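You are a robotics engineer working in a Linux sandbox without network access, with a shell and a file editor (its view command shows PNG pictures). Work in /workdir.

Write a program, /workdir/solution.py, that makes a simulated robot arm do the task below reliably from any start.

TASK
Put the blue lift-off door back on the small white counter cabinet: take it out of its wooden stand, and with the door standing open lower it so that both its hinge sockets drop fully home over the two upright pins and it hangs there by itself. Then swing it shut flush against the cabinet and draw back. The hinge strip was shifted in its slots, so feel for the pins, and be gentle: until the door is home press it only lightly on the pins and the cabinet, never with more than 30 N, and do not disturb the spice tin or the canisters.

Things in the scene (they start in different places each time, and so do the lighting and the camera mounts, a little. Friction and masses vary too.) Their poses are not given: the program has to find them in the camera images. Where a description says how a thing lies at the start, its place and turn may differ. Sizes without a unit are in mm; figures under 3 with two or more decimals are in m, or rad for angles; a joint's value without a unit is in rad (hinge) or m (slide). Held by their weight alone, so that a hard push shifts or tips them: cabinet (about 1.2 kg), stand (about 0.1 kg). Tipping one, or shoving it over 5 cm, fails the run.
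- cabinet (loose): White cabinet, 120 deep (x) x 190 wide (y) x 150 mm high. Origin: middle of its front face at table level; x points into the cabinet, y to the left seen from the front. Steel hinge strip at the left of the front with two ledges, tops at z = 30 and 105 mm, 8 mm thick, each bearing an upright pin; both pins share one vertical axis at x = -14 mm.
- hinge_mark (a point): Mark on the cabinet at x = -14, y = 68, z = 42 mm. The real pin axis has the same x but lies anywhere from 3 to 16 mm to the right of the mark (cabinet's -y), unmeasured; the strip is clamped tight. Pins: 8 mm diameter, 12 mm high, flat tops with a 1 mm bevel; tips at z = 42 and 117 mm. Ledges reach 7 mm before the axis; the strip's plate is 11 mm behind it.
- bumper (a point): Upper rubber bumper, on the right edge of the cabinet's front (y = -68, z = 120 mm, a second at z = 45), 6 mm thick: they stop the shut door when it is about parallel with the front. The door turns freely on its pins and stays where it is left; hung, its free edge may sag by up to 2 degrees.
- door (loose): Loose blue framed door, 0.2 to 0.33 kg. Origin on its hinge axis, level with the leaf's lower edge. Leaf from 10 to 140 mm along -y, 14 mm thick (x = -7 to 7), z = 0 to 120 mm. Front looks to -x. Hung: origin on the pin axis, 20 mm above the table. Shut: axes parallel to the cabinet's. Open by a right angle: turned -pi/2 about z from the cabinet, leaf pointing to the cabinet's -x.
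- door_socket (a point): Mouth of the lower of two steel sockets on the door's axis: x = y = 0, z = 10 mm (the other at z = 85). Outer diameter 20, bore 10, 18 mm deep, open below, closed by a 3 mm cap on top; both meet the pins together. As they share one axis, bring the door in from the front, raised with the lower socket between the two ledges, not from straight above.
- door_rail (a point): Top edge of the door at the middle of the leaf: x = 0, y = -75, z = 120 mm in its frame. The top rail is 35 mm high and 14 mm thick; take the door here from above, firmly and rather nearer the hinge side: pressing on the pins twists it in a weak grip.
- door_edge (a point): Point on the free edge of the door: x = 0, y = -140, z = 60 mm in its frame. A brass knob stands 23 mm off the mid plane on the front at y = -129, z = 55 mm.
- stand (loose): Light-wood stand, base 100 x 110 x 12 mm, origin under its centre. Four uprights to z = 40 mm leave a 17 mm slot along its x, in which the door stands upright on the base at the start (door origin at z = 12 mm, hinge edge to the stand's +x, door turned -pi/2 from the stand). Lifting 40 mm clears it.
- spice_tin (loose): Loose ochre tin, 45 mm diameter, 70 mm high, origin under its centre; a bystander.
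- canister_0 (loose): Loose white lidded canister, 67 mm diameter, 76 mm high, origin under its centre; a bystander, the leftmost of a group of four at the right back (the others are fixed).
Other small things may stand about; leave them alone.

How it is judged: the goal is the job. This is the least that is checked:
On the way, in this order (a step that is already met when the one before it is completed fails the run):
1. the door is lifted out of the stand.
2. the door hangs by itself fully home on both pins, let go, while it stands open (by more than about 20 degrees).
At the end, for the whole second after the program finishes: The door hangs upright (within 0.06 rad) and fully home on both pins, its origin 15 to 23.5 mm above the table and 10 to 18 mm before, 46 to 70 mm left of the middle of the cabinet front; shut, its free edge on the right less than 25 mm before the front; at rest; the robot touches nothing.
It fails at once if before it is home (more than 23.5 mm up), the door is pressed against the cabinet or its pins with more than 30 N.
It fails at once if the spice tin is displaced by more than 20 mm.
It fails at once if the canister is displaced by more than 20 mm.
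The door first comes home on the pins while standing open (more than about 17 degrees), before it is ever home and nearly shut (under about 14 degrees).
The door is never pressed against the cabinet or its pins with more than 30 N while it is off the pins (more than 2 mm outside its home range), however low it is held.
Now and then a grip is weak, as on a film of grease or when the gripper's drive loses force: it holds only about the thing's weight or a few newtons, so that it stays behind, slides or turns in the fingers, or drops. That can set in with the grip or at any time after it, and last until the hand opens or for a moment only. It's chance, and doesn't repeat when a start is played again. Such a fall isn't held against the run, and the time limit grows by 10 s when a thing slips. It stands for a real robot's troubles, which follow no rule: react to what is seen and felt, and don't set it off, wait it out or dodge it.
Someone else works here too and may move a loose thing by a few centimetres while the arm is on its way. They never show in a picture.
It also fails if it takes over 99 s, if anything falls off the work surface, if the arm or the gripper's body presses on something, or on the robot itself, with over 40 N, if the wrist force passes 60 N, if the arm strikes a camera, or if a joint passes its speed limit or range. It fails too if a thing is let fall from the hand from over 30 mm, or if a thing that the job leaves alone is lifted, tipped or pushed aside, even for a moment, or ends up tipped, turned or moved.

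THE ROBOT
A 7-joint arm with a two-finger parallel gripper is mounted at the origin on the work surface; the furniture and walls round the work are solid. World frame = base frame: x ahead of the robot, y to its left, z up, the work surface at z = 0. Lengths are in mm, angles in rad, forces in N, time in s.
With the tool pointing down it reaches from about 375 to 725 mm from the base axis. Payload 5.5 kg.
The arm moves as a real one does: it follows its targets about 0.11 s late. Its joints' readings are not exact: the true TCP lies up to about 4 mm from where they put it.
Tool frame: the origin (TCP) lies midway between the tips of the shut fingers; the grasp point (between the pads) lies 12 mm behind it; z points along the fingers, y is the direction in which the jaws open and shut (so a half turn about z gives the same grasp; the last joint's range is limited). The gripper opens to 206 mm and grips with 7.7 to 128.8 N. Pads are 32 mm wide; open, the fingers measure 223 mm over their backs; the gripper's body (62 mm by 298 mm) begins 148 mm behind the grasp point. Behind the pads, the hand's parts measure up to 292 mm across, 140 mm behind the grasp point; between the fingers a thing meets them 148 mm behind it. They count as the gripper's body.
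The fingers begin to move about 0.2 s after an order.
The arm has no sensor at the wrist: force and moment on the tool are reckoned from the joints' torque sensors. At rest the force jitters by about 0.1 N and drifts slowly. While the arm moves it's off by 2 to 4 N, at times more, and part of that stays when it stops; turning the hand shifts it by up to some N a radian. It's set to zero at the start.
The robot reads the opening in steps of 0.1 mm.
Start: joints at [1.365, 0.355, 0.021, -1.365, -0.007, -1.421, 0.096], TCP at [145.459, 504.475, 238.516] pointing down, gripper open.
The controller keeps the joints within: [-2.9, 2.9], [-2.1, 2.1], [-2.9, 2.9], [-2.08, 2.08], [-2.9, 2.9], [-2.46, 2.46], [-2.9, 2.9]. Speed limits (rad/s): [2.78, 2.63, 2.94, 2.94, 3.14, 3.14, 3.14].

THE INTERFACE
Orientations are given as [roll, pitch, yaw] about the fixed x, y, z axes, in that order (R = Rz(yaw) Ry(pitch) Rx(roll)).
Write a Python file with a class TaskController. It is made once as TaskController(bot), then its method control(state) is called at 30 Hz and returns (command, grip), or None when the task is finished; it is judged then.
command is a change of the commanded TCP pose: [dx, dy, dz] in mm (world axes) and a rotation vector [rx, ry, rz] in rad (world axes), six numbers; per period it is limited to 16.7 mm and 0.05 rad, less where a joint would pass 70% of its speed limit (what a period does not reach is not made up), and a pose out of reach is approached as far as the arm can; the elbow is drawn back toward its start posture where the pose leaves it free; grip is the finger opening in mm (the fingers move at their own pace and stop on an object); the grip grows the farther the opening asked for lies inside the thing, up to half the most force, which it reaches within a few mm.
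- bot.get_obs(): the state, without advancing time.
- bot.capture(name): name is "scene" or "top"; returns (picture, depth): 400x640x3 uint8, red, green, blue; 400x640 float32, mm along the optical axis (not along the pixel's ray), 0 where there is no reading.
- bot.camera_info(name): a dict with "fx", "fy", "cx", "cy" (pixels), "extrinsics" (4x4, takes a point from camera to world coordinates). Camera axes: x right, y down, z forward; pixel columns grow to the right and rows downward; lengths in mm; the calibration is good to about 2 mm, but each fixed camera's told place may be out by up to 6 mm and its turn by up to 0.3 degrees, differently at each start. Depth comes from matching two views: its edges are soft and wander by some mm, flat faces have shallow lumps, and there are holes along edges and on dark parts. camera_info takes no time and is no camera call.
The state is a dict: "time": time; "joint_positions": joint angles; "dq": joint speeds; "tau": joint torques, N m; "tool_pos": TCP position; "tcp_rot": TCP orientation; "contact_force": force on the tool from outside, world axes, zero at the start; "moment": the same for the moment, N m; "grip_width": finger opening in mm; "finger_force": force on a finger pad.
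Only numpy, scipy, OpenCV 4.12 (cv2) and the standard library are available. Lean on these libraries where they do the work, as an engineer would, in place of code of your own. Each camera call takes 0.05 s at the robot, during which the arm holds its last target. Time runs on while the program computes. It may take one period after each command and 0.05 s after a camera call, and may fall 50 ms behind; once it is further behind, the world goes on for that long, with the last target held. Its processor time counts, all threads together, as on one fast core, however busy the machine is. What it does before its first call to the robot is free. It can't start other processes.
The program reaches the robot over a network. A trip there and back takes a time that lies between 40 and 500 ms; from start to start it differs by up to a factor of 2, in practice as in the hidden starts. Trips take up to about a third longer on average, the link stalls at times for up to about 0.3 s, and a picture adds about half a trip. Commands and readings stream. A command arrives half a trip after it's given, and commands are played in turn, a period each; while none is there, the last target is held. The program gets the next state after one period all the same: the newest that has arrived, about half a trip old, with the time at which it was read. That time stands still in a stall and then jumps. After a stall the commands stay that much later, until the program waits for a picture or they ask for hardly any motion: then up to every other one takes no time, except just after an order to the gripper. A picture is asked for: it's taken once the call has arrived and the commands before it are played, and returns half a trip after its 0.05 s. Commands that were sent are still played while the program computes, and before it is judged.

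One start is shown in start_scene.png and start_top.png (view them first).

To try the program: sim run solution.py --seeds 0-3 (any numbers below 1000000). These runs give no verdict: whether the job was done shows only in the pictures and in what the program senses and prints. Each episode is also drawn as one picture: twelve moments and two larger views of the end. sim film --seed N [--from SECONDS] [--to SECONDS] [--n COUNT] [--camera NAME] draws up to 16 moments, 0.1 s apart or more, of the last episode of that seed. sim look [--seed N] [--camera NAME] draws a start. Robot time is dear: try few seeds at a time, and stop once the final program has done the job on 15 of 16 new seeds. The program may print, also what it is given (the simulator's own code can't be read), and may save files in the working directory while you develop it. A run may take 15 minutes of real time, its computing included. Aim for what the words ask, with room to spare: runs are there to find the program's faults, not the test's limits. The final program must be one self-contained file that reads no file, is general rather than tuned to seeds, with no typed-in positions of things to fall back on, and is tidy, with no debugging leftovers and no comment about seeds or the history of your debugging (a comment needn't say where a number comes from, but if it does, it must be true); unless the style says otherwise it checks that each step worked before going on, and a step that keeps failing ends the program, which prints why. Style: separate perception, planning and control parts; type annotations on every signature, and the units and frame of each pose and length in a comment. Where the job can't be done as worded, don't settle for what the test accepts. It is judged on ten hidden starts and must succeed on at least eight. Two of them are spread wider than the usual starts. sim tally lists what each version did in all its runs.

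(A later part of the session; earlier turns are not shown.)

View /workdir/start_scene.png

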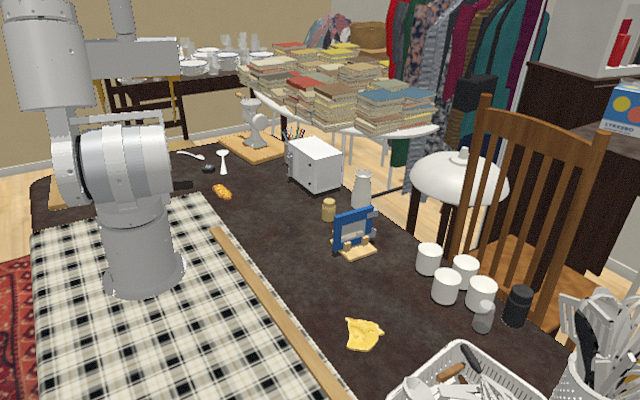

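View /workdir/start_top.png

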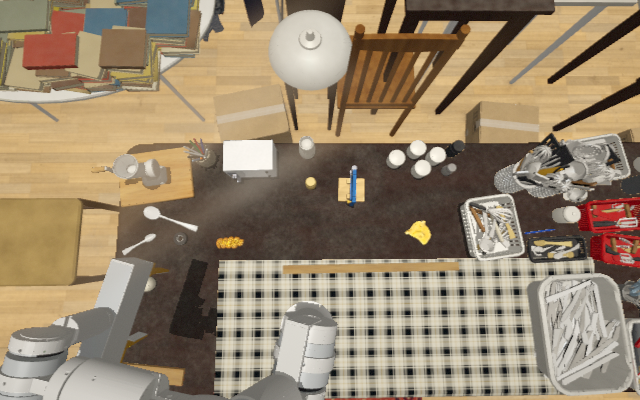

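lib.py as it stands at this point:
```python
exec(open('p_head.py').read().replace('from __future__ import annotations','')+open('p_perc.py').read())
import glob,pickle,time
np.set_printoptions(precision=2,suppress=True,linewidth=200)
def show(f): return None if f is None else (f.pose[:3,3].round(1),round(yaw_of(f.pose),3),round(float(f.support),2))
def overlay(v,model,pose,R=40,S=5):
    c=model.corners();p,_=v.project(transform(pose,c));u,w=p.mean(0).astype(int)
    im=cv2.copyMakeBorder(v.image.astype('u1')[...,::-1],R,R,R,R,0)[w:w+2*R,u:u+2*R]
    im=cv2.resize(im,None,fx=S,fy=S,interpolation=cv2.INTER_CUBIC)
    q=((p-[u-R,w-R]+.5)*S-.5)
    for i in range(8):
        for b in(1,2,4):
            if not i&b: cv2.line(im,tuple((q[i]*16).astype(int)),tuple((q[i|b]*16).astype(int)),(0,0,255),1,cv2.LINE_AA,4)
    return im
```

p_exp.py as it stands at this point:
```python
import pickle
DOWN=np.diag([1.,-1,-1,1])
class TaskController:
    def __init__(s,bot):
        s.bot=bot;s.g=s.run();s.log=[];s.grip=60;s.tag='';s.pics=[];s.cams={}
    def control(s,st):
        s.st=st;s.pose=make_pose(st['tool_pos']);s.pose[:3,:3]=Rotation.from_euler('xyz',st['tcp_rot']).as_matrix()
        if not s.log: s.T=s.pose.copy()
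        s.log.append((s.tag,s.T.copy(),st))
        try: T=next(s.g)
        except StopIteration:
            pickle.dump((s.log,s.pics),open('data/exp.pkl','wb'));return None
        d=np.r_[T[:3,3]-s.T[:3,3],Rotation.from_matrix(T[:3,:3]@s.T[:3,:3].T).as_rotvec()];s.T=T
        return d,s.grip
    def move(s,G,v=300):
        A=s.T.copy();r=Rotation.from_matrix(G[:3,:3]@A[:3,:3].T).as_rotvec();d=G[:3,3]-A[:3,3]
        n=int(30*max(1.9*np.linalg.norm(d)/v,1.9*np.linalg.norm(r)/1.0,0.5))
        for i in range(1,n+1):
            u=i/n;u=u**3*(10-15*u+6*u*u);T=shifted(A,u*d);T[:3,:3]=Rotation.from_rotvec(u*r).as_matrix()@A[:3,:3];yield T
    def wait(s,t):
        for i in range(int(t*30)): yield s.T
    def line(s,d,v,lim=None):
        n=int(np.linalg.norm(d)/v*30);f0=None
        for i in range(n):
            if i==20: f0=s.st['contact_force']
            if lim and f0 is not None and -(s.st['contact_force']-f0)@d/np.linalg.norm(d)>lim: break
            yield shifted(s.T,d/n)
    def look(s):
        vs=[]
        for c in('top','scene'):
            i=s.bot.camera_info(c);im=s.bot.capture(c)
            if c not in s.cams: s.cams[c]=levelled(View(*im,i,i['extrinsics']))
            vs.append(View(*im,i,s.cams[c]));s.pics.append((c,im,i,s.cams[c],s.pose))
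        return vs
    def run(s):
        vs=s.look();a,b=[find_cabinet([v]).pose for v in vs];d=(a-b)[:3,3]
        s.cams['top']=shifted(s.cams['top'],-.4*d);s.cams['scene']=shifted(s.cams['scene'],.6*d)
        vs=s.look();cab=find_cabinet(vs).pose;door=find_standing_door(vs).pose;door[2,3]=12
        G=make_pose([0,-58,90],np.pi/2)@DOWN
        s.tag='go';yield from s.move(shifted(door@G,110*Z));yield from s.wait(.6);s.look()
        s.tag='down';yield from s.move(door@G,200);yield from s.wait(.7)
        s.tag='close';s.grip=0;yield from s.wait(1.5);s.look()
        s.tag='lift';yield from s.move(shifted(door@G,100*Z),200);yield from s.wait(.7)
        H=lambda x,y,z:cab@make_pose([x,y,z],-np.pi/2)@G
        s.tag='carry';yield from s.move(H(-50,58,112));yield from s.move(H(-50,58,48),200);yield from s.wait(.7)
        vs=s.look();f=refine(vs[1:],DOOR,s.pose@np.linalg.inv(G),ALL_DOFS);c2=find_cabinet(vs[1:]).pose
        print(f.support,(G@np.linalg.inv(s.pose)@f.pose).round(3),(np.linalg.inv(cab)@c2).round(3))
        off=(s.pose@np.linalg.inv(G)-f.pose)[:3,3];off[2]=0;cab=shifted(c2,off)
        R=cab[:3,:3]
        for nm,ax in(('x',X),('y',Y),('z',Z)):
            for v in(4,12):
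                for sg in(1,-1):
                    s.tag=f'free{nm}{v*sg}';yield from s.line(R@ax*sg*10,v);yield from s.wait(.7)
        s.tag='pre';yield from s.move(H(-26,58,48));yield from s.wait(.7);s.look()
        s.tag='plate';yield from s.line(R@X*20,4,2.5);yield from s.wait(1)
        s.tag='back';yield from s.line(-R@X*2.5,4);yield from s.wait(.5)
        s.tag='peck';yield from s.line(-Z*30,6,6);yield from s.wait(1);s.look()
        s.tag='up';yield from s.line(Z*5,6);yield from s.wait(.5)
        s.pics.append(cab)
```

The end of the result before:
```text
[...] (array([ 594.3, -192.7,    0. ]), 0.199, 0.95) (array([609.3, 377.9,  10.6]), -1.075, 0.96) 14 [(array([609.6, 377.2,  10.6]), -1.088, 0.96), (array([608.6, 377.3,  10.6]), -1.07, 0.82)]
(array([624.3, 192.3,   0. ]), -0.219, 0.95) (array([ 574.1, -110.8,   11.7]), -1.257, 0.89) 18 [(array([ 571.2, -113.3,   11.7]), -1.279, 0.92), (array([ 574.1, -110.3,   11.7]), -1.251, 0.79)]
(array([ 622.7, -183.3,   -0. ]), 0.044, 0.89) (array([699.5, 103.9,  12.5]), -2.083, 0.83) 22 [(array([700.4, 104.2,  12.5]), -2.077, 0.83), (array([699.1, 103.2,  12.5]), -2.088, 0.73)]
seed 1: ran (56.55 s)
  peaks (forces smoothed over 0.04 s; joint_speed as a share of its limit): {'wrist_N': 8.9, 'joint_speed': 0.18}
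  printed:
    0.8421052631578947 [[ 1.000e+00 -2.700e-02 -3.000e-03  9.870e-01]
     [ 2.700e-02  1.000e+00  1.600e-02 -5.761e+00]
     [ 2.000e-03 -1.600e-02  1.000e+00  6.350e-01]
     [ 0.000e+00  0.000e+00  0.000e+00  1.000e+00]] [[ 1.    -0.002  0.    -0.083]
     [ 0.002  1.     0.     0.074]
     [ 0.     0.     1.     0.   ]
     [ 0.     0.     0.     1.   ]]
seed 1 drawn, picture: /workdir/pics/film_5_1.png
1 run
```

```bash
cd /workdir; cat > plot.py <<'E'
import numpy as np,cv2
def plot(t,panels,tags=None,fn='v.png',W=1800,H=230):
    out=[]
    for name,Yv in panels:
        Yv=np.asarray(Yv).reshape(len(t),-1);im=np.full((H,W,3),255,'u1');lo,hi=Yv.min(),Yv.max()+1e-9
        xs=60+(t-t[0])/(t[-1]-t[0])*(W-70);fy=lambda y:H-15-(y-lo)/(hi-lo)*(H-35)
        st=10**np.floor(np.log10((hi-lo)/2.5));st*=2 if (hi-lo)/st>12 else 1
        for g in np.arange(np.ceil(lo/st)*st,hi,st):
            cv2.line(im,(60,int(fy(g))),(W,int(fy(g))),(225,)*3);cv2.putText(im,'%.3g'%round(g,6),(0,int(fy(g))+4),0,.4,(0,0,0))
        for s in range(int(t[0])+1,int(t[-1])+1):
            cv2.putText(im,str(s),(int(60+(s-t[0])/(t[-1]-t[0])*(W-70)),H-2),0,.35,(0,0,0))
        if tags:
            for i in range(1,len(t)):
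                if tags[i]!=tags[i-1]: cv2.line(im,(int(xs[i]),0),(int(xs[i]),H),(190,)*3);cv2.putText(im,tags[i],(int(xs[i]),24),0,.38,(0,0,0))
        for k in range(Yv.shape[1]): cv2.polylines(im,[np.c_[xs,fy(Yv[:,k])].astype('i4')],False,[(0,0,255),(0,160,0),(255,0,0),(0,0,0),(200,0,200),(0,180,220),(200,200,0)][k],1,cv2.LINE_AA)
        cv2.putText(im,name,(62,11),0,.45,(0,0,0));out.append(im)
    cv2.imwrite(fn,np.vstack(out))
E
cat > t2.py <<'E'
from lib import *;from plot import plot
log,pics=pickle.load(open('data/exp.pkl','rb'));cab=pics[-1];R=cab[:3,:3]
def pl(L,fn):
    g=lambda k:np.array([l[2][k] for l in L]);t=g('time');P=g('tool_pos')@R;T=np.array([l[1][:3,3] for l in L])@R
    plot(t,[('pos',P-P[0]),('target-pos',np.clip(T-P,-4,4)),('F',g('contact_force')@R),('M',g('moment')@R),('grip',np.c_[g('grip_width').clip(0,70),g('finger_force')]),('dt',np.diff(t,prepend=t[0]))],[l[0] for l in L],fn)
tags=[l[0] for l in log];i=tags.index('freex4');j=tags.index('pre')
pl(log[:i],'v1.png');pl(log[i:j],'v2.png');pl(log[j:],'v3.png')
E
python3 t2.py
```

View /workdir/pics/film_5_1.png

View /workdir/v1.png

View /workdir/v2.png

View /workdir/v3.png

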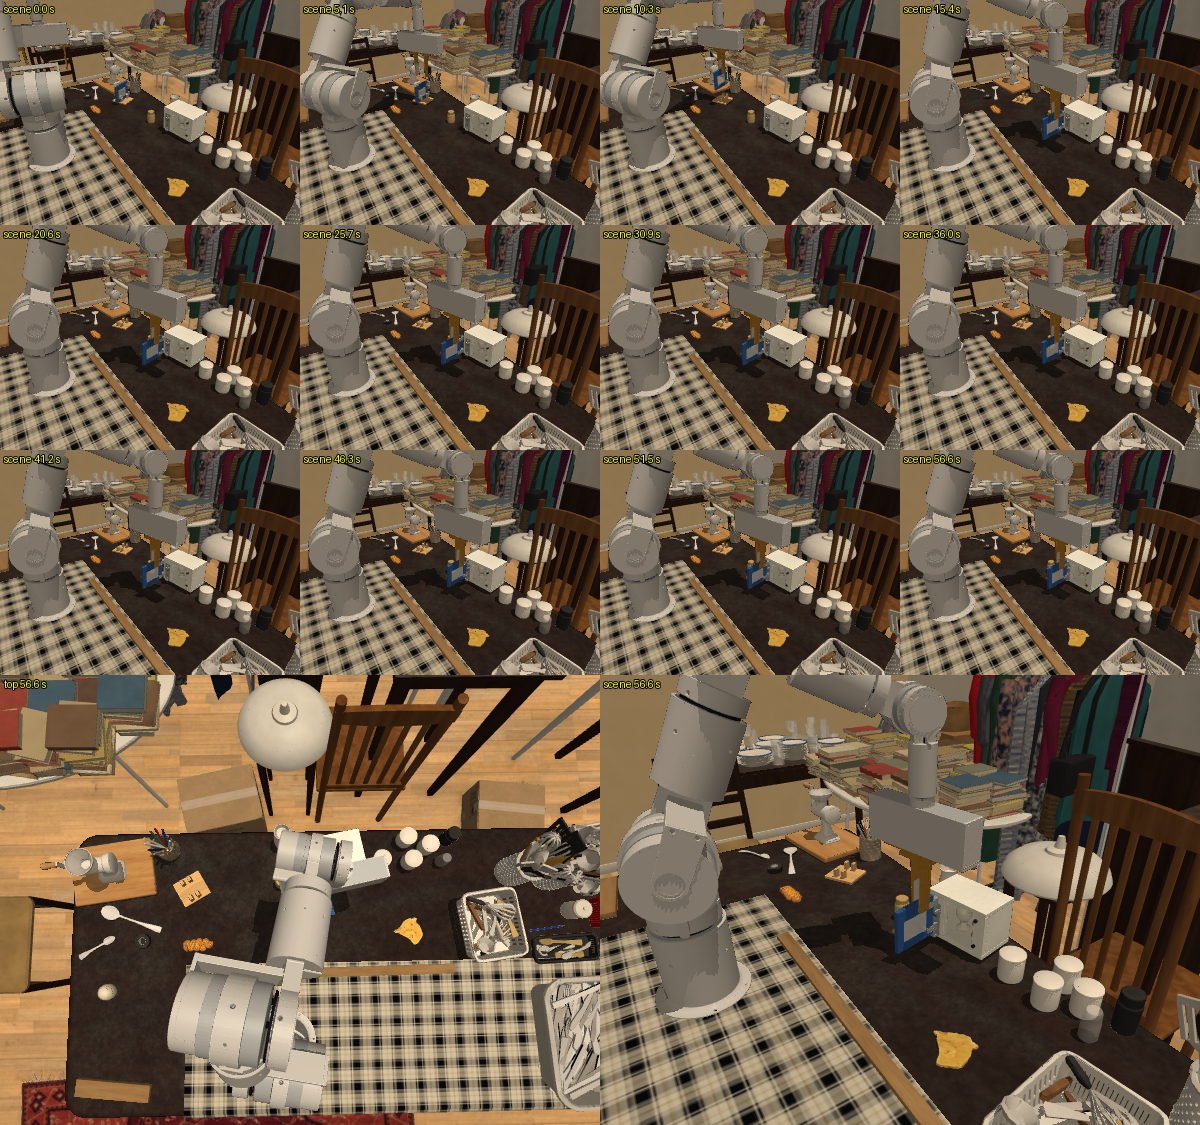

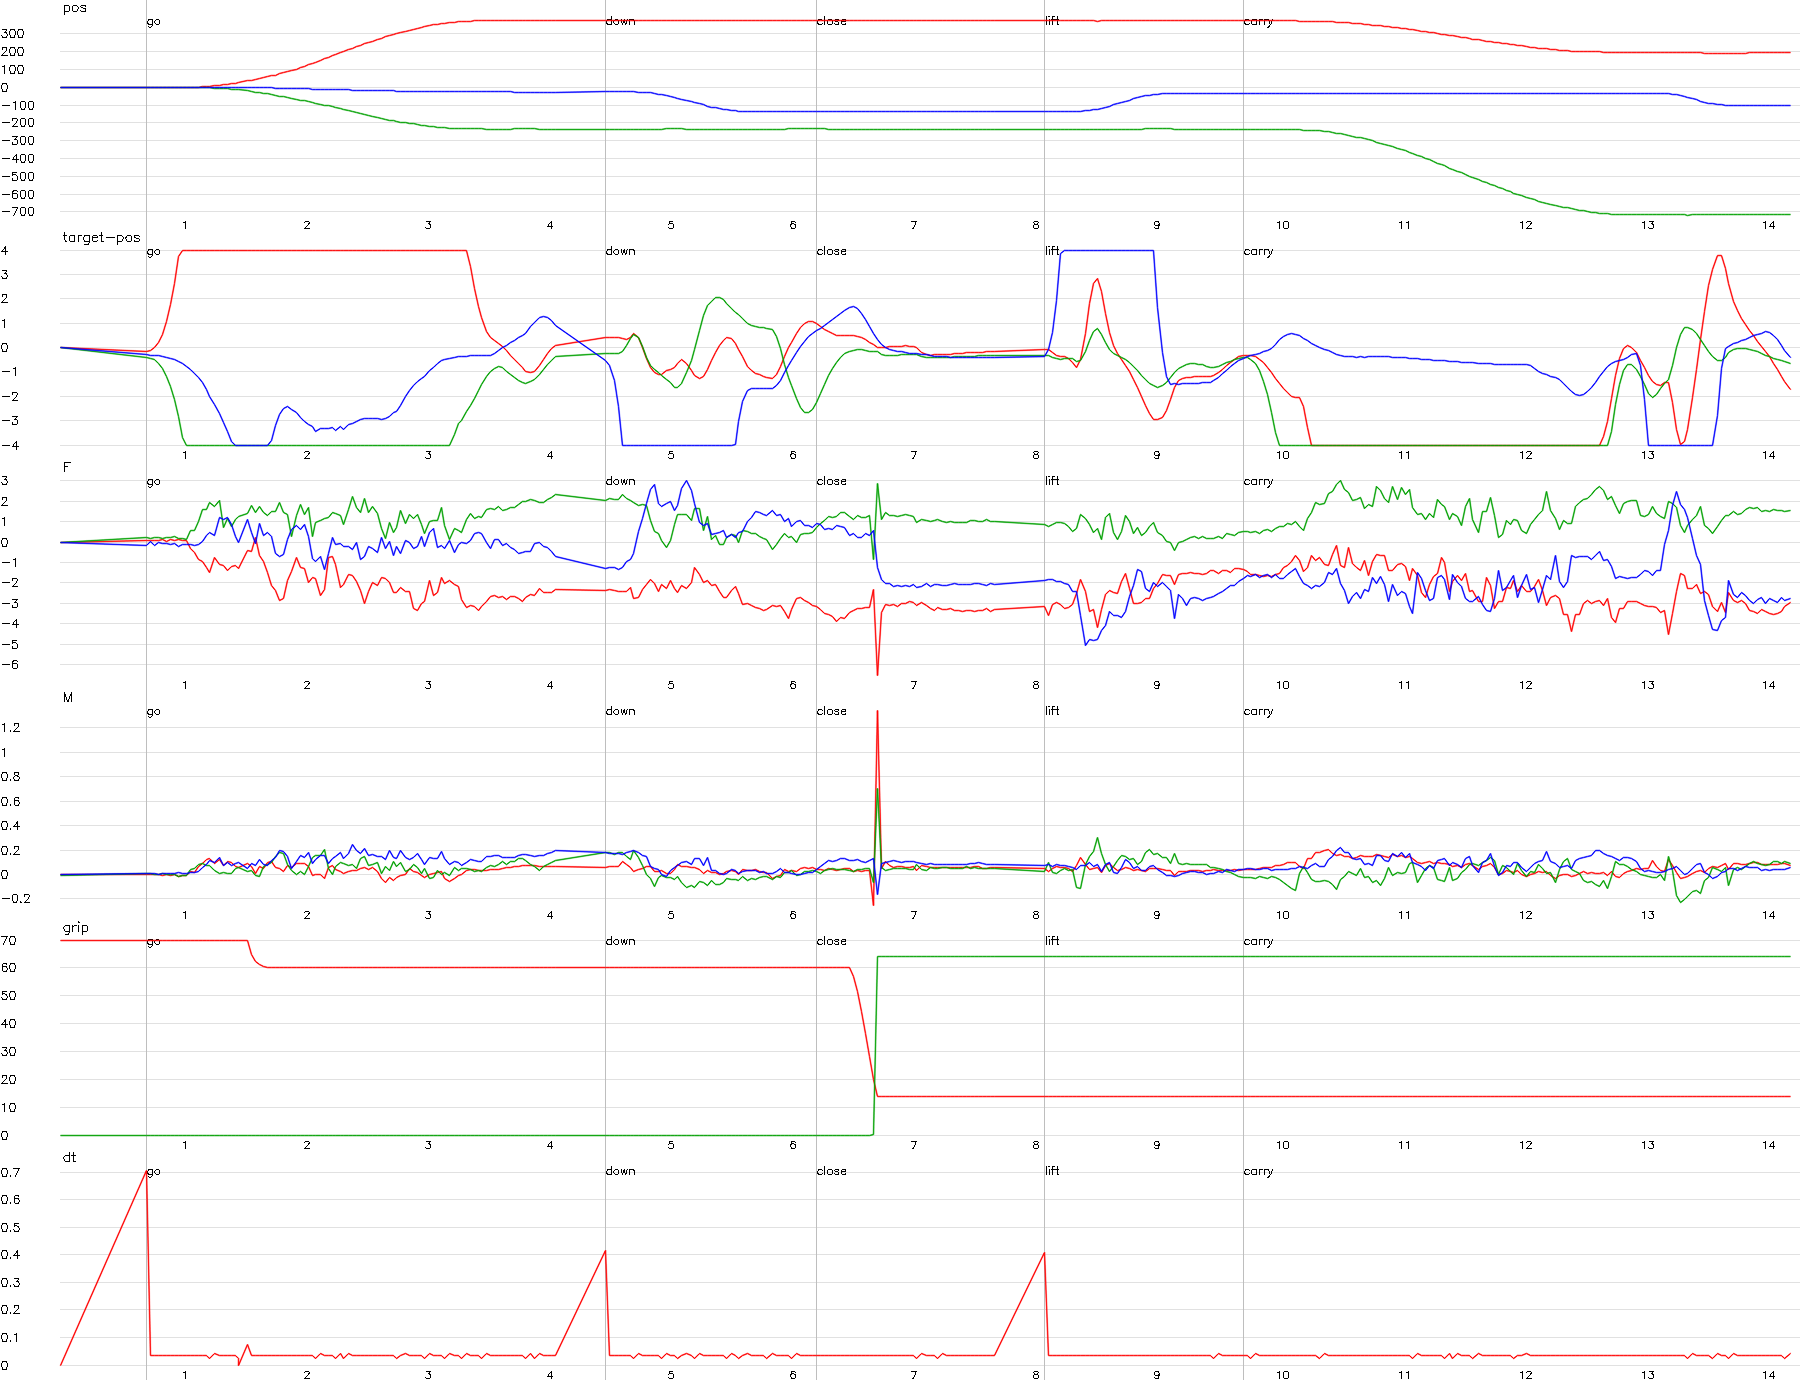

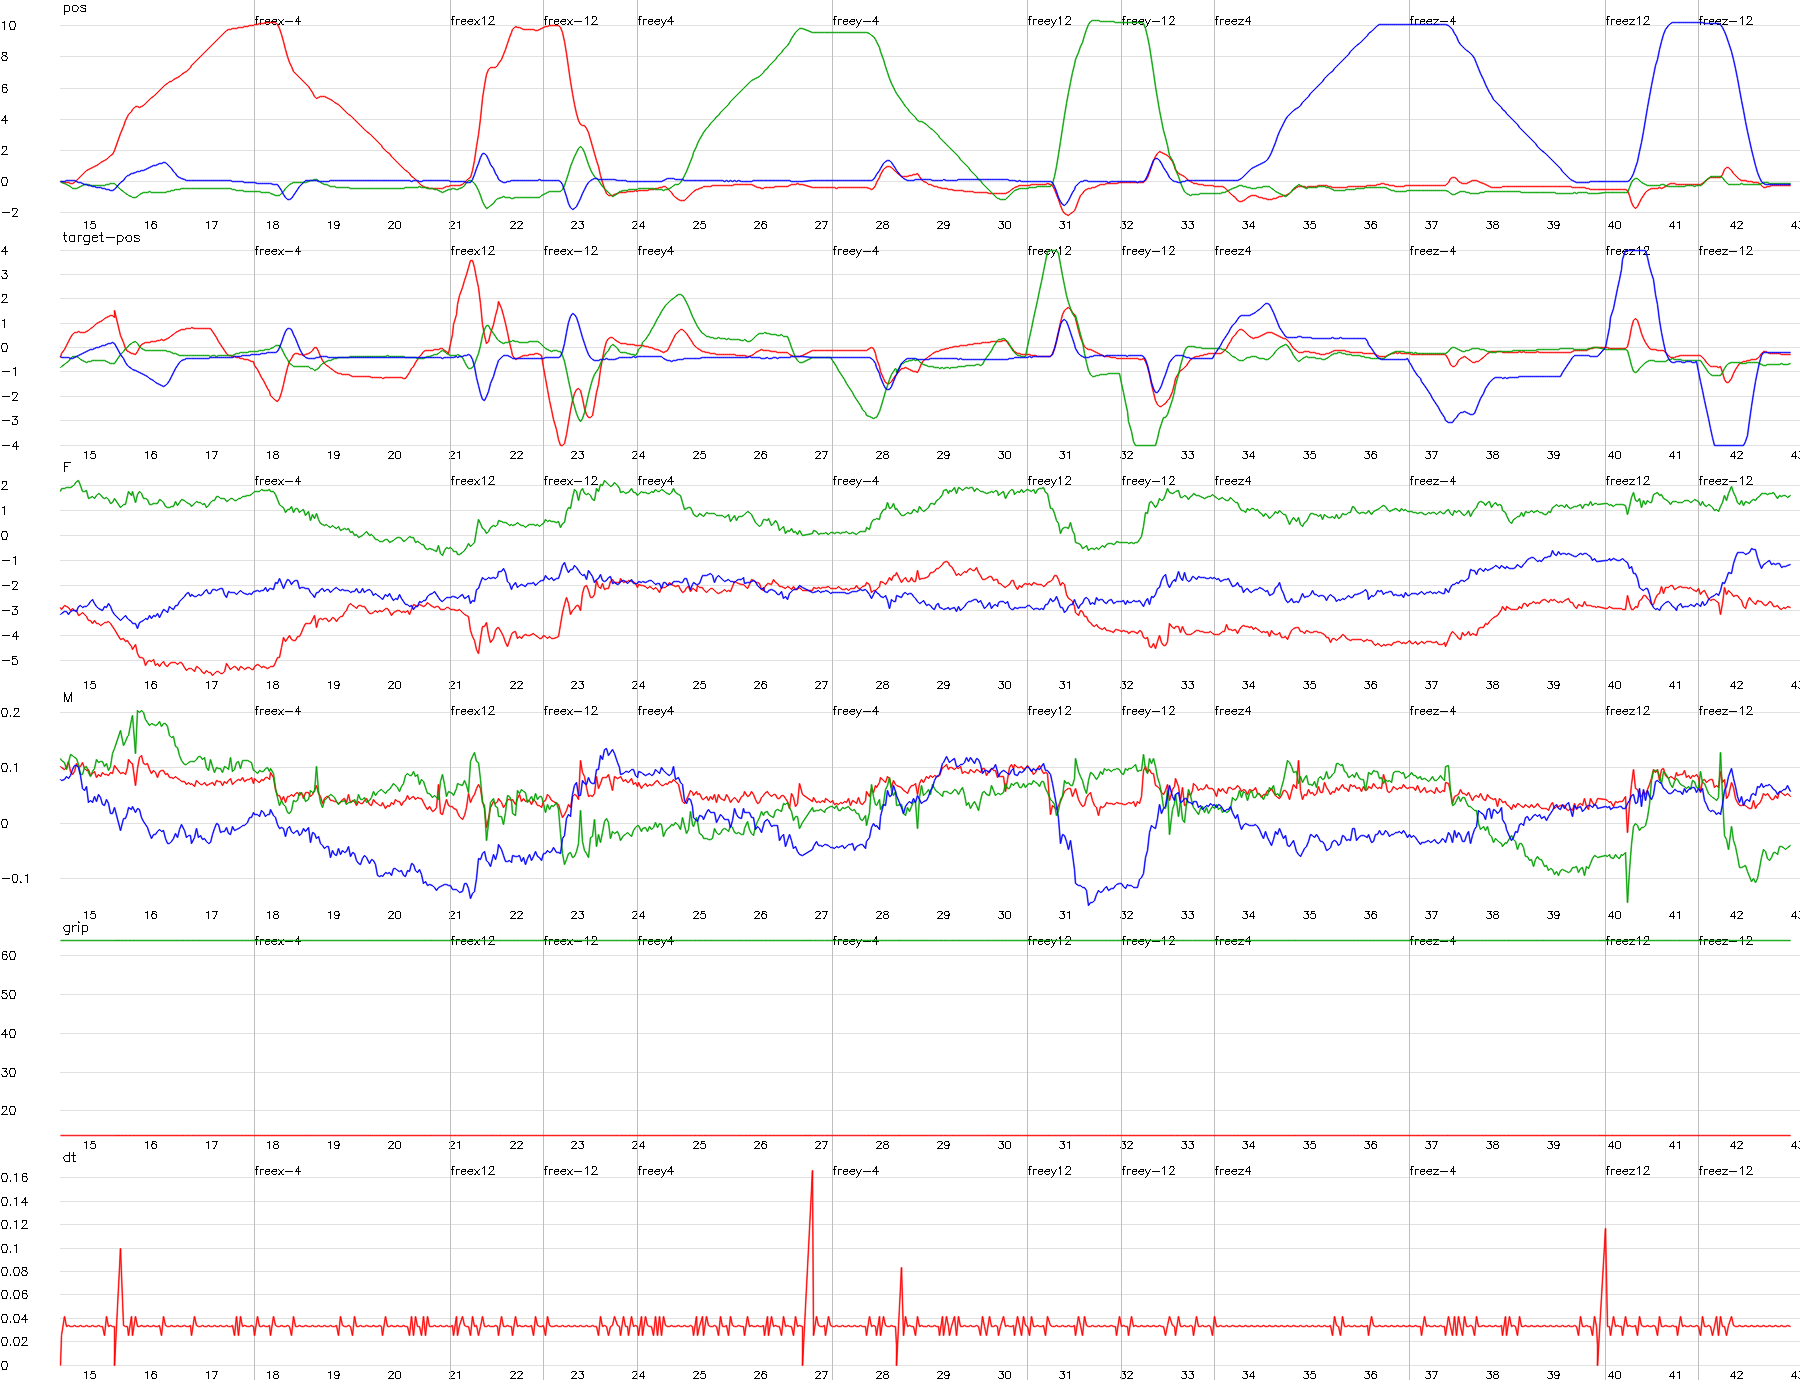

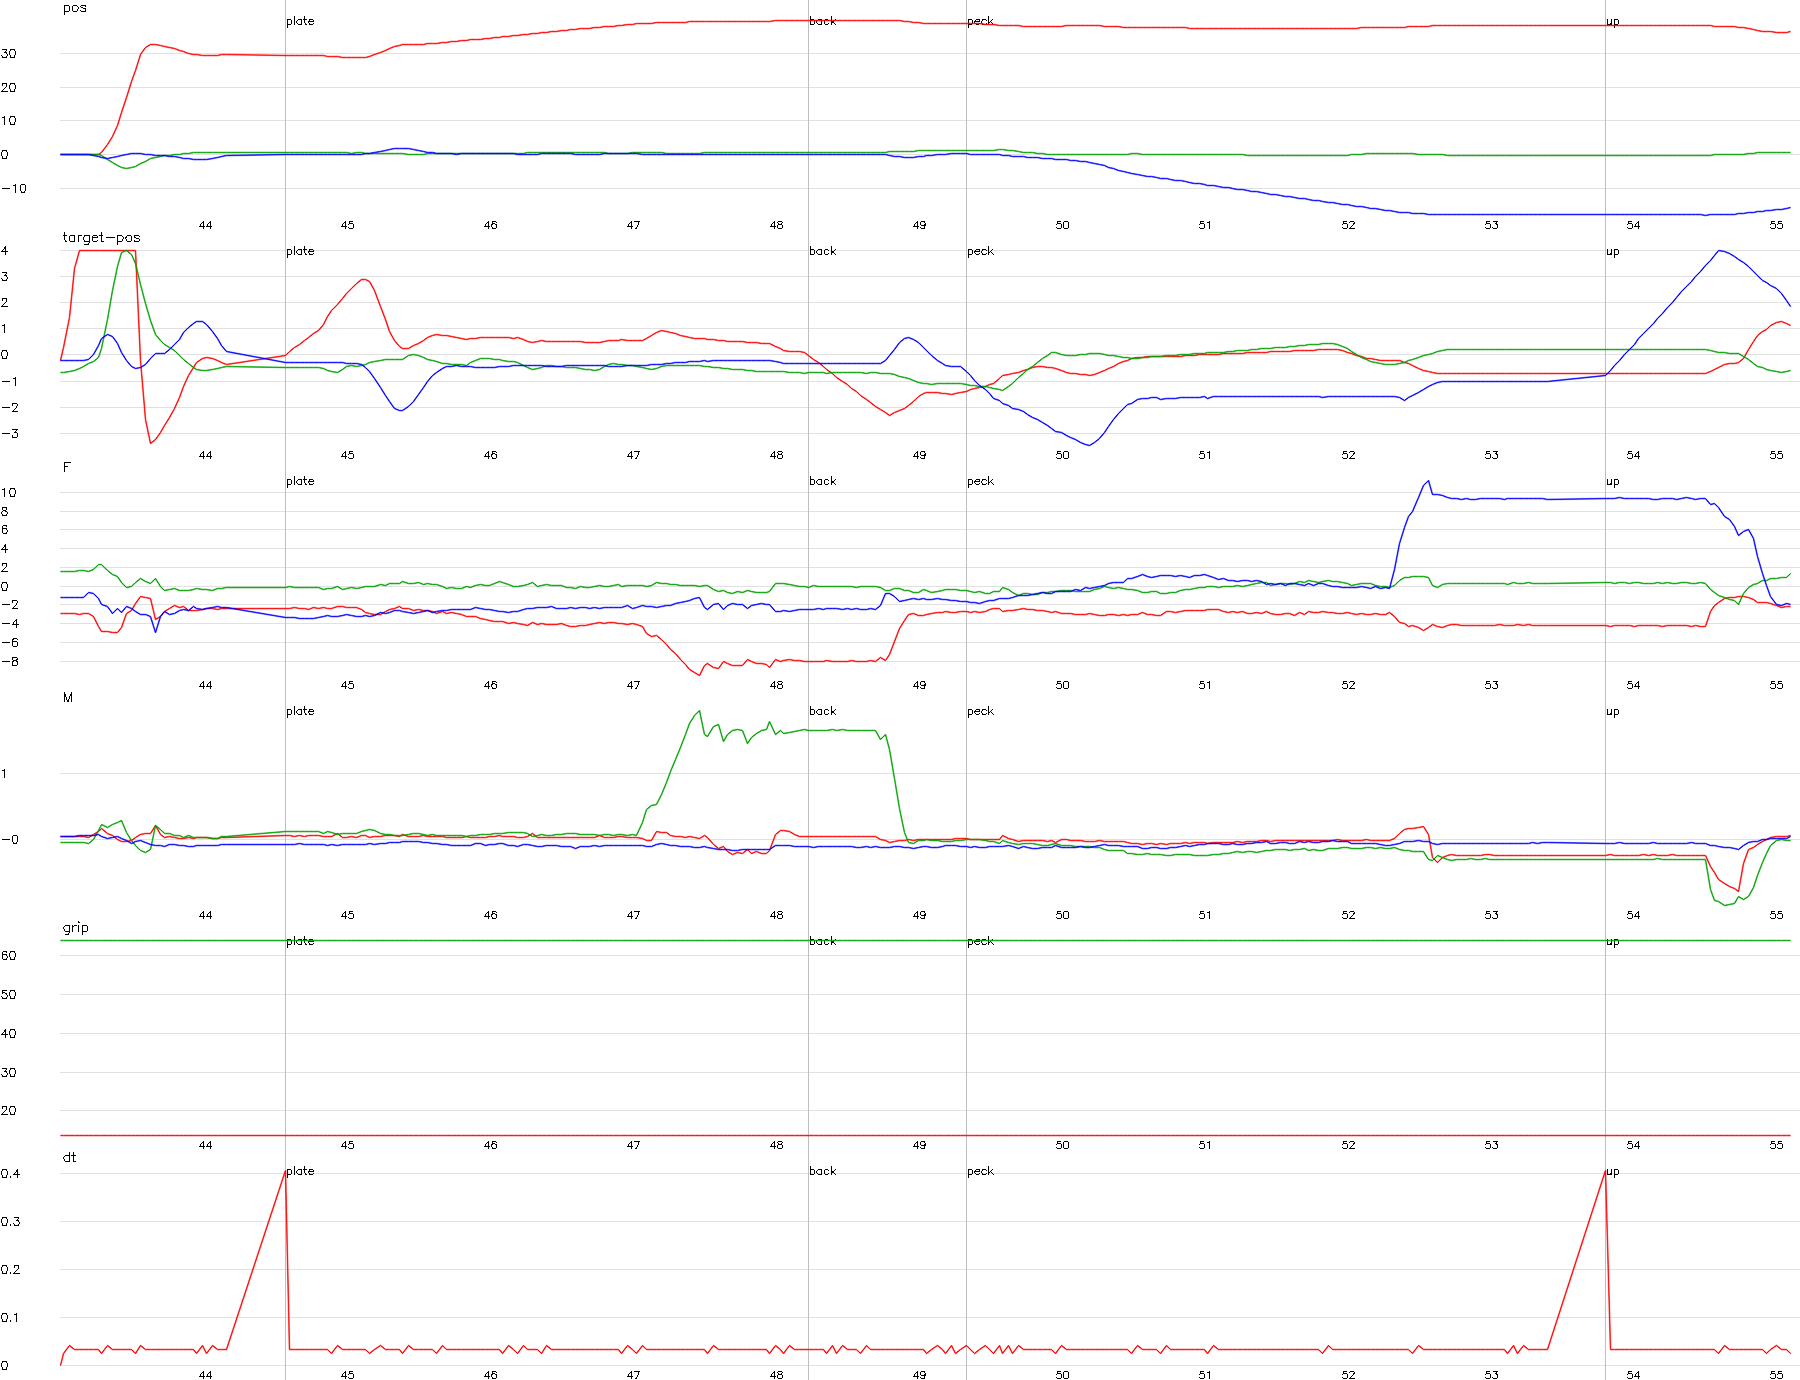

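```bash
cd /workdir; cat > t3.py <<'E'
from lib import *
log,pics=pickle.load(open('data/exp.pkl','rb'));cab=pics.pop()
G=make_pose([0,-58,90],np.pi/2)@np.diag([1.,-1,-1,1]);ims=[]
for c,im,i,cam,tool in pics[4:]:
    if c!='scene':continue
    v=View(*im,i,cam);D=tool@np.linalg.inv(G)
    b=find_standing_door([v]);print('st',show(b),show(find_cabinet([v])))
    if b and abs(b.pose[2,3]-D[2,3])>30: D=b.pose
    for dofs in(ALL_DOFS,(0,1,2,3),(0,1,2)):
        t=time.time();f=refine([v],DOOR,D,dofs);E=np.linalg.inv(D)@f.pose
        print(dofs,transform(E,[0,-75,60])-[0,-75,60],Rotation.from_matrix(E[:3,:3]).as_rotvec()*100,f.support,time.time()-t)
    print('tool',(np.linalg.inv(cab)@D)[:3,3],Rotation.from_matrix((np.linalg.inv(cab@make_pose([0,0,0],-np.pi/2))@D)[:3,:3]).as_rotvec()*100)
    ims.append(overlay(v,DOOR,f.pose,50,6))
ims.append(ims[-1]*0)
cv2.imwrite('v.png',np.vstack([np.hstack(ims[:3]),np.hstack(ims[3:6])]))
for tag,T,st in log[-330::6]:
    P=make_pose(st['tool_pos']);P[:3,:3]=Rotation.from_euler('xyz',st['tcp_rot']).as_matrix();D=np.linalg.inv(cab)@P@np.linalg.inv(G)
    print(tag,round(st['time'],2),transform(D,[0,0,20])-[0,0,20],D[:2,2]*1000,st['contact_force']@cab[:3,:3],st['moment']@cab[:3,:3])
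E
python3 t3.py
```

View /workdir/v.png

```text
st (array([609.3, 373.7,  11.6]), -1.071, 0.79) (array([ 595.9, -194.1,   -0. ]), 0.2, 0.94)
(0, 1, 2, 3, 4, 5) [-1.32  1.37 -0.05] [-1.03  3.94 -0.2 ] 0.8202247191011236 0.028812885284423828
(0, 1, 2, 3) [-0.06  0.06 -0.11] [-1.96 -0.    0.  ] 0.7888888888888889 0.023454666137695312
(0, 1, 2) [ 0.01 -0.03  0.01] [0. 0. 0.] 0.7752808988764045 0.019428730010986328
tool [121.34 552.45  11.55] [ 0.    0.   29.74]
st None (array([ 596. , -194.1,    0. ]), 0.202, 0.96)
(0, 1, 2, 3, 4, 5) [ 1.81 -6.16  3.16] [-0.4   2.26  3.37] 0.8314606741573034 0.019036531448364258
(0, 1, 2, 3) [ 2.79 -5.07  3.  ] [-0.05  0.   -0.  ] 0.6666666666666666 0.014467000961303711
(0, 1, 2) [ 2.8  -5.02  2.93] [-0.  0.  0.] 0.6555555555555556 0.016744375228881836
tool [123.61 555.1   12.47] [ 0.09  0.01 29.33]
st None (array([ 595.8, -194. ,    0. ]), 0.202, 0.9)
(0, 1, 2, 3, 4, 5) [ 2.81 -4.76  1.84] [-1.62 -0.25  2.66] 0.8421052631578947 0.021147966384887695
(0, 1, 2, 3) [ 2.77 -3.88  1.76] [ 0.24 -0.    0.  ] 0.7777777777777778 0.021274566650390625
(0, 1, 2) [ 2.67 -3.77  1.62] [-0. -0.  0.] 0.7703703703703704 0.020113706588745117
tool [-53.58  57.82  48.57] [ 0.27  0.13 -0.29]
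st None (array([ 595.6, -193.7,    0. ]), 0.205, 0.81)
(0, 1, 2, 3, 4, 5) [ 3.04 -3.47  2.01] [-1.3  -0.23  2.93] 0.8625954198473282 0.026706218719482422
(0, 1, 2, 3) [ 2.88 -2.03  1.74] [ 0.32 -0.    0.  ] 0.7557251908396947 0.020316362380981445
(0, 1, 2) [ 2.86 -2.02  1.7 ] [0. 0. 0.] 0.732824427480916 0.01754307746887207
tool [-25.62  58.48  47.89] [0.04 0.04 0.02]
st None (array([ 596. , -193.6,    0. ]), 0.204, 0.8)
(0, 1, 2, 3, 4, 5) [ 3.83 -4.51  1.97] [-0.28 -0.25  2.86] 0.8449612403100775 0.025746822357177734
(0, 1, 2, 3) [ 3.77 -2.99  1.86] [ 1.55 -0.    0.  ] 0.7131782945736435 0.023587465286254883
(0, 1, 2) [ 3.45 -2.97  1.35] [ 0. -0.  0.] 0.7692307692307693 0.02123403549194336
tool [-16.92  57.68  30.53] [ 0.23 -0.1  -0.03]
pre 43.43 [-46.66  53.91  47.63] [-1.44  1.31] [-4.94  1.06 -2.38] [-0.    0.26  0.06]
pre 43.63 [-23.14  55.86  48.69] [-5.87  1.33] [-1.15  0.52 -3.  ] [ 0.09 -0.19 -0.05]
pre 43.83 [-23.84  57.87  47.71] [-1.7  -0.08] [-2.06 -0.23 -2.93] [ 0.04  0.07 -0.07]
pre 44.03 [-25.97  58.7   46.66] [ 1.36 -1.25] [-2.53 -0.37 -2.43] [ 0.03  0.03 -0.09]
plate 44.61 [-25.79  58.49  48.34] [-0.81 -0.13] [-2.43 -0.13 -3.39] [ 0.06  0.13 -0.07]
plate 44.81 [-25.82  58.48  48.32] [-0.76 -0.15] [-2.29 -0.09 -3.42] [ 0.06  0.12 -0.07]
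plate 45.01 [-26.44  58.54  48.28] [ 0.4  -0.34] [-2.2  -0.34 -3.08] [ 0.03  0.09 -0.07]
plate 45.2 [-26.28  58.21  48.61] [0.36 0.14] [-2.9  -0.08 -3.21] [ 0.04  0.16 -0.06]
plate 45.41 [-22.7   58.07  50.35] [-3.9   1.03] [-2.21  0.32 -2.57] [ 0.06  0.06 -0.03]
plate 45.61 [-22.41  58.11  49.1 ] [-1.77  0.53] [-2.62  0.24 -2.63] [ 0.05  0.06 -0.04]
plate 45.81 [-21.67  58.37  48.47] [-1.04 -0.18] [-2.92 -0.21 -2.49] [ 0.04  0.06 -0.09]
plate 46.01 [-20.85  58.1   48.54] [-1.01  0.25] [-3.57  0.1  -2.51] [ 0.03  0.08 -0.08]
plate 46.21 [-20.02  58.24  48.48] [-1.07 -0.08] [-3.91  0.01 -2.71] [ 0.05  0.11 -0.09]
plate 46.4 [-19.14  58.48  48.47] [-0.97  0.09] [-3.99  0.07 -2.25] [ 0.03  0.08 -0.1 ]
plate 46.61 [-18.31  58.5   48.47] [-1. -0.] [-4.27 -0.12 -2.29] [ 0.04  0.09 -0.11]
plate 46.81 [-17.47  58.58  48.47] [-1.1 -0.2] [-3.9   0.12 -2.39] [ 0.06  0.06 -0.1 ]
plate 47.01 [-16.74  58.39  48.48] [-0.99  0.09] [-4.05  0.05 -2.1 ] [ 0.03  0.06 -0.08]
plate 47.21 [-16.28  58.52  48.38] [-0.44 -0.23] [-5.31  0.39 -2.22] [ 0.12  0.54 -0.07]
plate 47.41 [-16.08  58.42  48.24] [ 0.51 -0.14] [-8.38  0.02 -1.59] [ 0.04  1.58 -0.11]
plate 47.61 [-15.95  58.5   48.19] [ 0.64 -0.24] [-8.63 -0.36 -1.95] [-0.07  1.7  -0.14]
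plate 47.81 [-15.88  58.6   48.19] [ 0.6 -0.3] [-8.46 -0.71 -1.96] [-0.2   1.64 -0.15]
plate 48.0 [-15.8   58.68  48.18] [ 0.55 -0.37] [-8.66 -0.57 -1.9 ] [-0.16  1.78 -0.14]
plate 48.21 [-15.46  58.73  48.32] [ 0.15 -0.33] [-7.93 -0.02 -2.44] [ 0.05  1.65 -0.11]
back 48.4 [-15.47  58.74  48.31] [ 0.16 -0.34] [-7.93 -0.04 -2.43] [ 0.05  1.65 -0.1 ]
back 48.61 [-15.47  58.73  48.32] [ 0.16 -0.33] [-8.08 -0.09 -2.43] [ 0.04  1.65 -0.11]
back 48.81 [-15.52  58.75  48.2 ] [ 0.16 -0.32] [-7.96 -0.41 -0.77] [-0.01  1.58 -0.12]
back 49.01 [-16.02  59.11  47.42] [-0.5 -0.1] [-2.94 -0.65 -1.34] [-0.01 -0.05 -0.13]
back 49.21 [-16.25  59.22  48.42] [-1.65  0.38] [-2.81 -0.48 -1.39] [ 0.01 -0.02 -0.09]
peck 49.41 [-16.39  59.29  48.49] [-1.64  0.37] [-2.76 -0.59 -1.78] [ 0.01  0.   -0.11]
peck 49.61 [-16.87  59.5   48.2 ] [-0.94  0.08] [-2.4  -0.57 -1.34] [ 0.   -0.06 -0.1 ]
peck 49.81 [-17.18  58.6   47.58] [-1.63  1.05] [-2.48 -0.74 -0.96] [-0.01 -0.06 -0.11]
peck 50.0 [-17.13  57.81  47.08] [-2.74  1.63] [-2.74 -0.58 -0.61] [-0.04 -0.06 -0.09]
peck 50.21 [-16.79  57.86  46.45] [-4.07  1.42] [-3.05 -0.6  -0.08] [-0.02 -0.1  -0.11]
peck 50.41 [-17.23  57.97  44.22] [-2.53  0.69] [-3.05 -0.21  0.45] [-0.03 -0.16 -0.08]
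peck 50.61 [-17.67  58.07  42.13] [-1.13  0.06] [-2.8  -0.72  1.26] [-0.07 -0.23 -0.12]
peck 50.81 [-17.7   57.97  40.91] [-1.11  0.06] [-2.71 -0.63  1.18] [-0.06 -0.23 -0.11]
peck 51.01 [-17.76  57.89  39.67] [-1.04  0.02] [-2.64 -0.14  1.11] [-0.04 -0.24 -0.07]
peck 51.21 [-17.81  57.8   38.45] [-1.03  0.01] [-2.79  0.01  0.64] [-0.04 -0.2  -0.07]
peck 51.41 [-17.85  57.71  37.25] [-1.02 -0.  ] [-2.8   0.24  0.57] [-0.02 -0.18 -0.04]
peck 51.61 [-17.91  57.62  36.05] [-1.01  0.  ] [-2.89  0.31  0.11] [-0.01 -0.15 -0.04]
peck 51.81 [-17.94  57.52  34.85] [-1.02 -0.  ] [-2.79  0.51  0.07] [-0.01 -0.15 -0.04]
peck 52.01 [-17.93  57.57  33.65] [-1.    0.02] [-2.96  0.45 -0.1 ] [-0.01 -0.12 -0.02]
peck 52.21 [-17.61  58.23  32.45] [-1.03 -0.03] [-2.97  0.25 -0.23] [-0.01 -0.12 -0.06]
peck 52.41 [-17.53  58.32  31.3 ] [-1.06  0.06] [-3.82  0.61  4.57] [ 0.09 -0.14 -0.05]
peck 52.61 [-17.08  57.94  30.72] [-1.98  0.69] [-4.36  0.88 11.33] [ 0.08 -0.29 -0.02]
peck 52.81 [-16.98  57.71  30.53] [-2.28  0.95] [-4.14  0.26  9.33] [-0.23 -0.3  -0.05]
peck 53.01 [-16.96  57.7   30.54] [-2.3   0.97] [-4.21  0.26  9.37] [-0.22 -0.29 -0.05]
peck 53.21 [-16.97  57.7   30.53] [-2.29  0.97] [-4.18  0.35  9.31] [-0.24 -0.29 -0.05]
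peck 53.41 [-16.97  57.71  30.53] [-2.28  0.95] [-4.17  0.27  9.34] [-0.23 -0.3  -0.05]
up 53.98 [-16.97  57.7   30.53] [-2.29  0.96] [-4.24  0.36  9.38] [-0.23 -0.3  -0.05]
up 54.18 [-16.97  57.7   30.53] [-2.28  0.96] [-4.19  0.29  9.27] [-0.23 -0.3  -0.05]
up 54.38 [-16.98  57.71  30.52] [-2.26  0.96] [-4.19  0.39  9.38] [-0.23 -0.3  -0.05]
up 54.58 [-17.04  57.74  30.53] [-2.14  0.9 ] [-2.74 -0.39  8.72] [-0.4  -0.74 -0.09]
up 54.78 [-17.48  57.92  30.82] [-1.03  0.43] [-1.14 -1.96  5.37] [-0.78 -0.85 -0.14]
up 54.98 [-18.98  58.6   31.5 ] [ 2.46 -1.11] [-1.75  0.62  0.04] [ 0.   -0.2   0.01]
```

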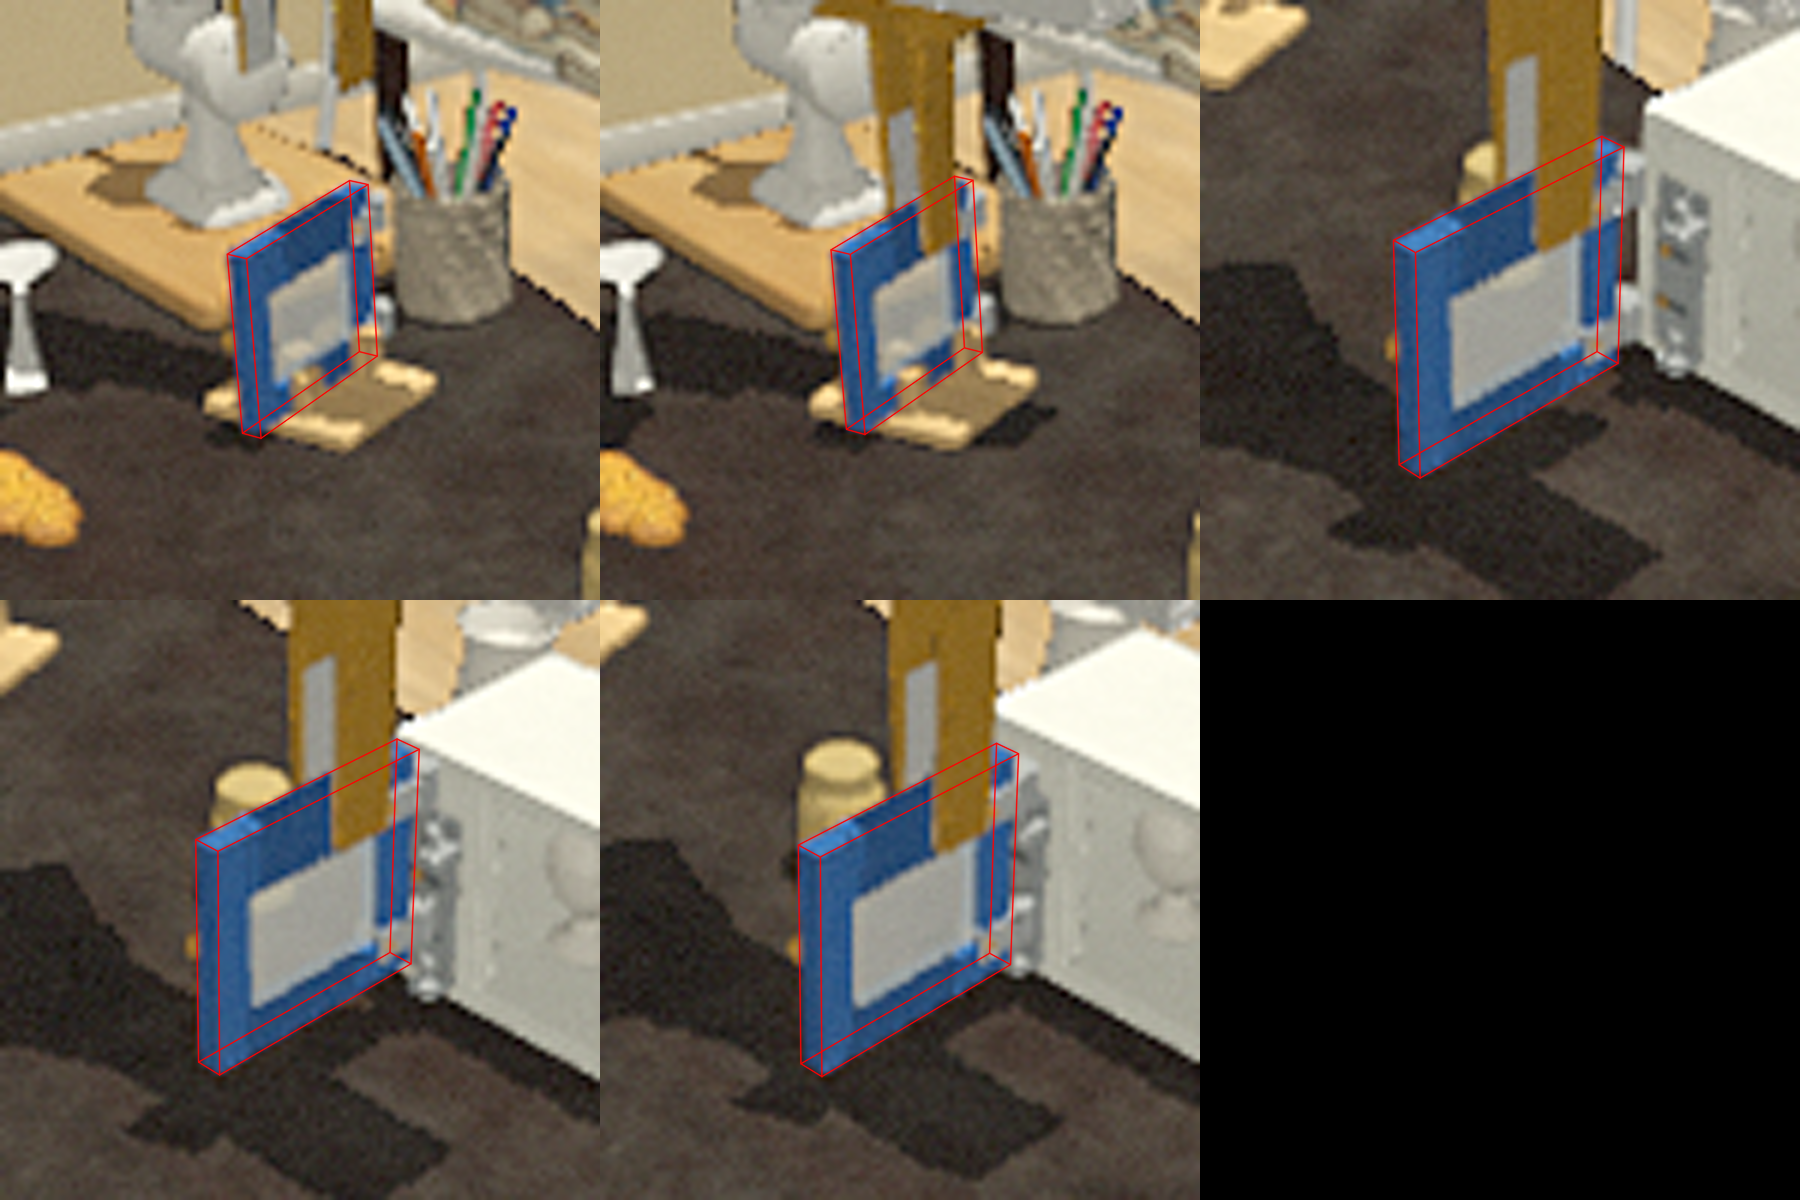

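```bash
cd /workdir; cat > t4.py <<'E'
from lib import *
d=pickle.load(open('data/cap_343.534.pkl','rb'))
H=np.zeros((16,36))
for c in('top','scene'):
    i=d[c+'_info'];v=View(*d[c][0],i,i['extrinsics']);v=View(*d[c][0],i,levelled(v))
    g=cv2.morphologyEx(v.depth,cv2.MORPH_GRADIENT,np.ones((3,3)))
    p=v.cloud[(g<40)&(v.depth>0)];k=np.floor((p[:,:2]-[280,-720])/40).astype(int);m=(k>=0).all(1)&(k<[16,36]).all(1)
    np.maximum.at(H,tuple(k[m].T),p[m,2])
print('    ',' '.join('%4d'%(700-40*j) for j in range(36)))
for i in range(15,-1,-1):print('%4d'%(300+40*i),' '.join('%4d'%h if h>14 else '   .' for h in H[i,::-1]))
E
python3 t4.py
```

```text
      700  660  620  580  540  500  460  420  380  340  300  260  220  180  140  100   60   20  -20  -60 -100 -140 -180 -220 -260 -300 -340 -380 -420 -460 -500 -540 -580 -620 -660 -700
 900    .    .    .    .    .    .    .    .    .    .    .    .    .    .    .    .    .    .    .    .    .    .    .    .    .    .    .    .    .    .    .    .    .    .    .    .
 860    .    .    .    .    .    .    .    .    .    .    .    .    .    .    .    .    .    .    .    .    .    .    .    .    .    .    .    .    .    .    .    .    .    .    .    .
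 820    .    .    .    .    .    .    .    .    .    .    .    .    .    .    .    .    .    .    .    .    .    .    .    .    .    .    .    .    .    .    .    .    .    .    .    .
 780    .    .    .    .    .    .    .    .    .    .    .    .    .    .    .    .    .    .    .    .    .    .    .    .    .    .    .    .    .    .    .    .    .    .    .    .
 740   16   20   26   25   29    .   98  100    .    .    .    .    .    .    .    .    .  121  122    .    .    .    .    .  119    .    .    .   79   80   74   63   98  103   98    .
 700   27   27   29   28   30   31  105  123  116    .    .    .    .    .    .    .    .  119  122  149  156  155  156  157  155    .    .    .   81   81   75   82   78  101   98    .
 660  203  202  155  167   31   30  112  116  122    .    .    .    .    .    .    .    .    .    .    .  156  157  156  157  155  151   80   78   18   80   80   79   79   75    .    .
 620  206  192  203  199   30   29    .    .  125  109   14    .    .    .    .    .    .    .    .    .  155  155  156  156  155  151   80   79   60   80   79    .   77   77    .    .
 580  199  201  200  161   30   27   14   14  140  136   15    .    .    .    .    .    .   75   72    .  153  156  154  149    .    .    .    .    .    .    .    .    .    .    .    .
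 540   28   28   29   30   28   31   28   15   16  136  131   14    .    .    .    .    .   74   68    .    .    .    .    .    .    .    .    .    .    .    .    .    .    .    .   47
 500   25   27   27   25   16    .    .    .   20  137  132    .    .    .    .    .    .    .    .    .    .    .    .    .    .    .    .    .    .    .    .    .    .   92   94   92
 460    .    .    .    .    .    .    .    .    .    .    .    .    .    .    .    .    .    .    .    .    .    .    .    .    .    .    .    .    .    .    .    .    .   91   93   97
 420    .    .    .   15   15   16    .    .    .    .    .    .    .    .    .    .    .    .    .    .    .    .    .    .    .    .    .    .    .   16    .    .    .   88   93   98
 380    .    .    .    .   24   22    .    .    .    .    .    .    .    .    .    .    .    .    .    .    .    .    .    .    .    .    .    .   15   17   15    .    .    .   98  115
 340   18    .    .    .   24   22    .    .   15   22   20   19    .    .    .    .    .    .    .    .    .    .    .    .    .    .    .    .    .   14   15    .    .    .  113  113
 300    .    .    .    .    .  522  521    .    .    .    .    .    .    .    .    .    .    .    .    .    .    .    .    .    .    .    .    .    .    .    .    .    .    .  123  123
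```

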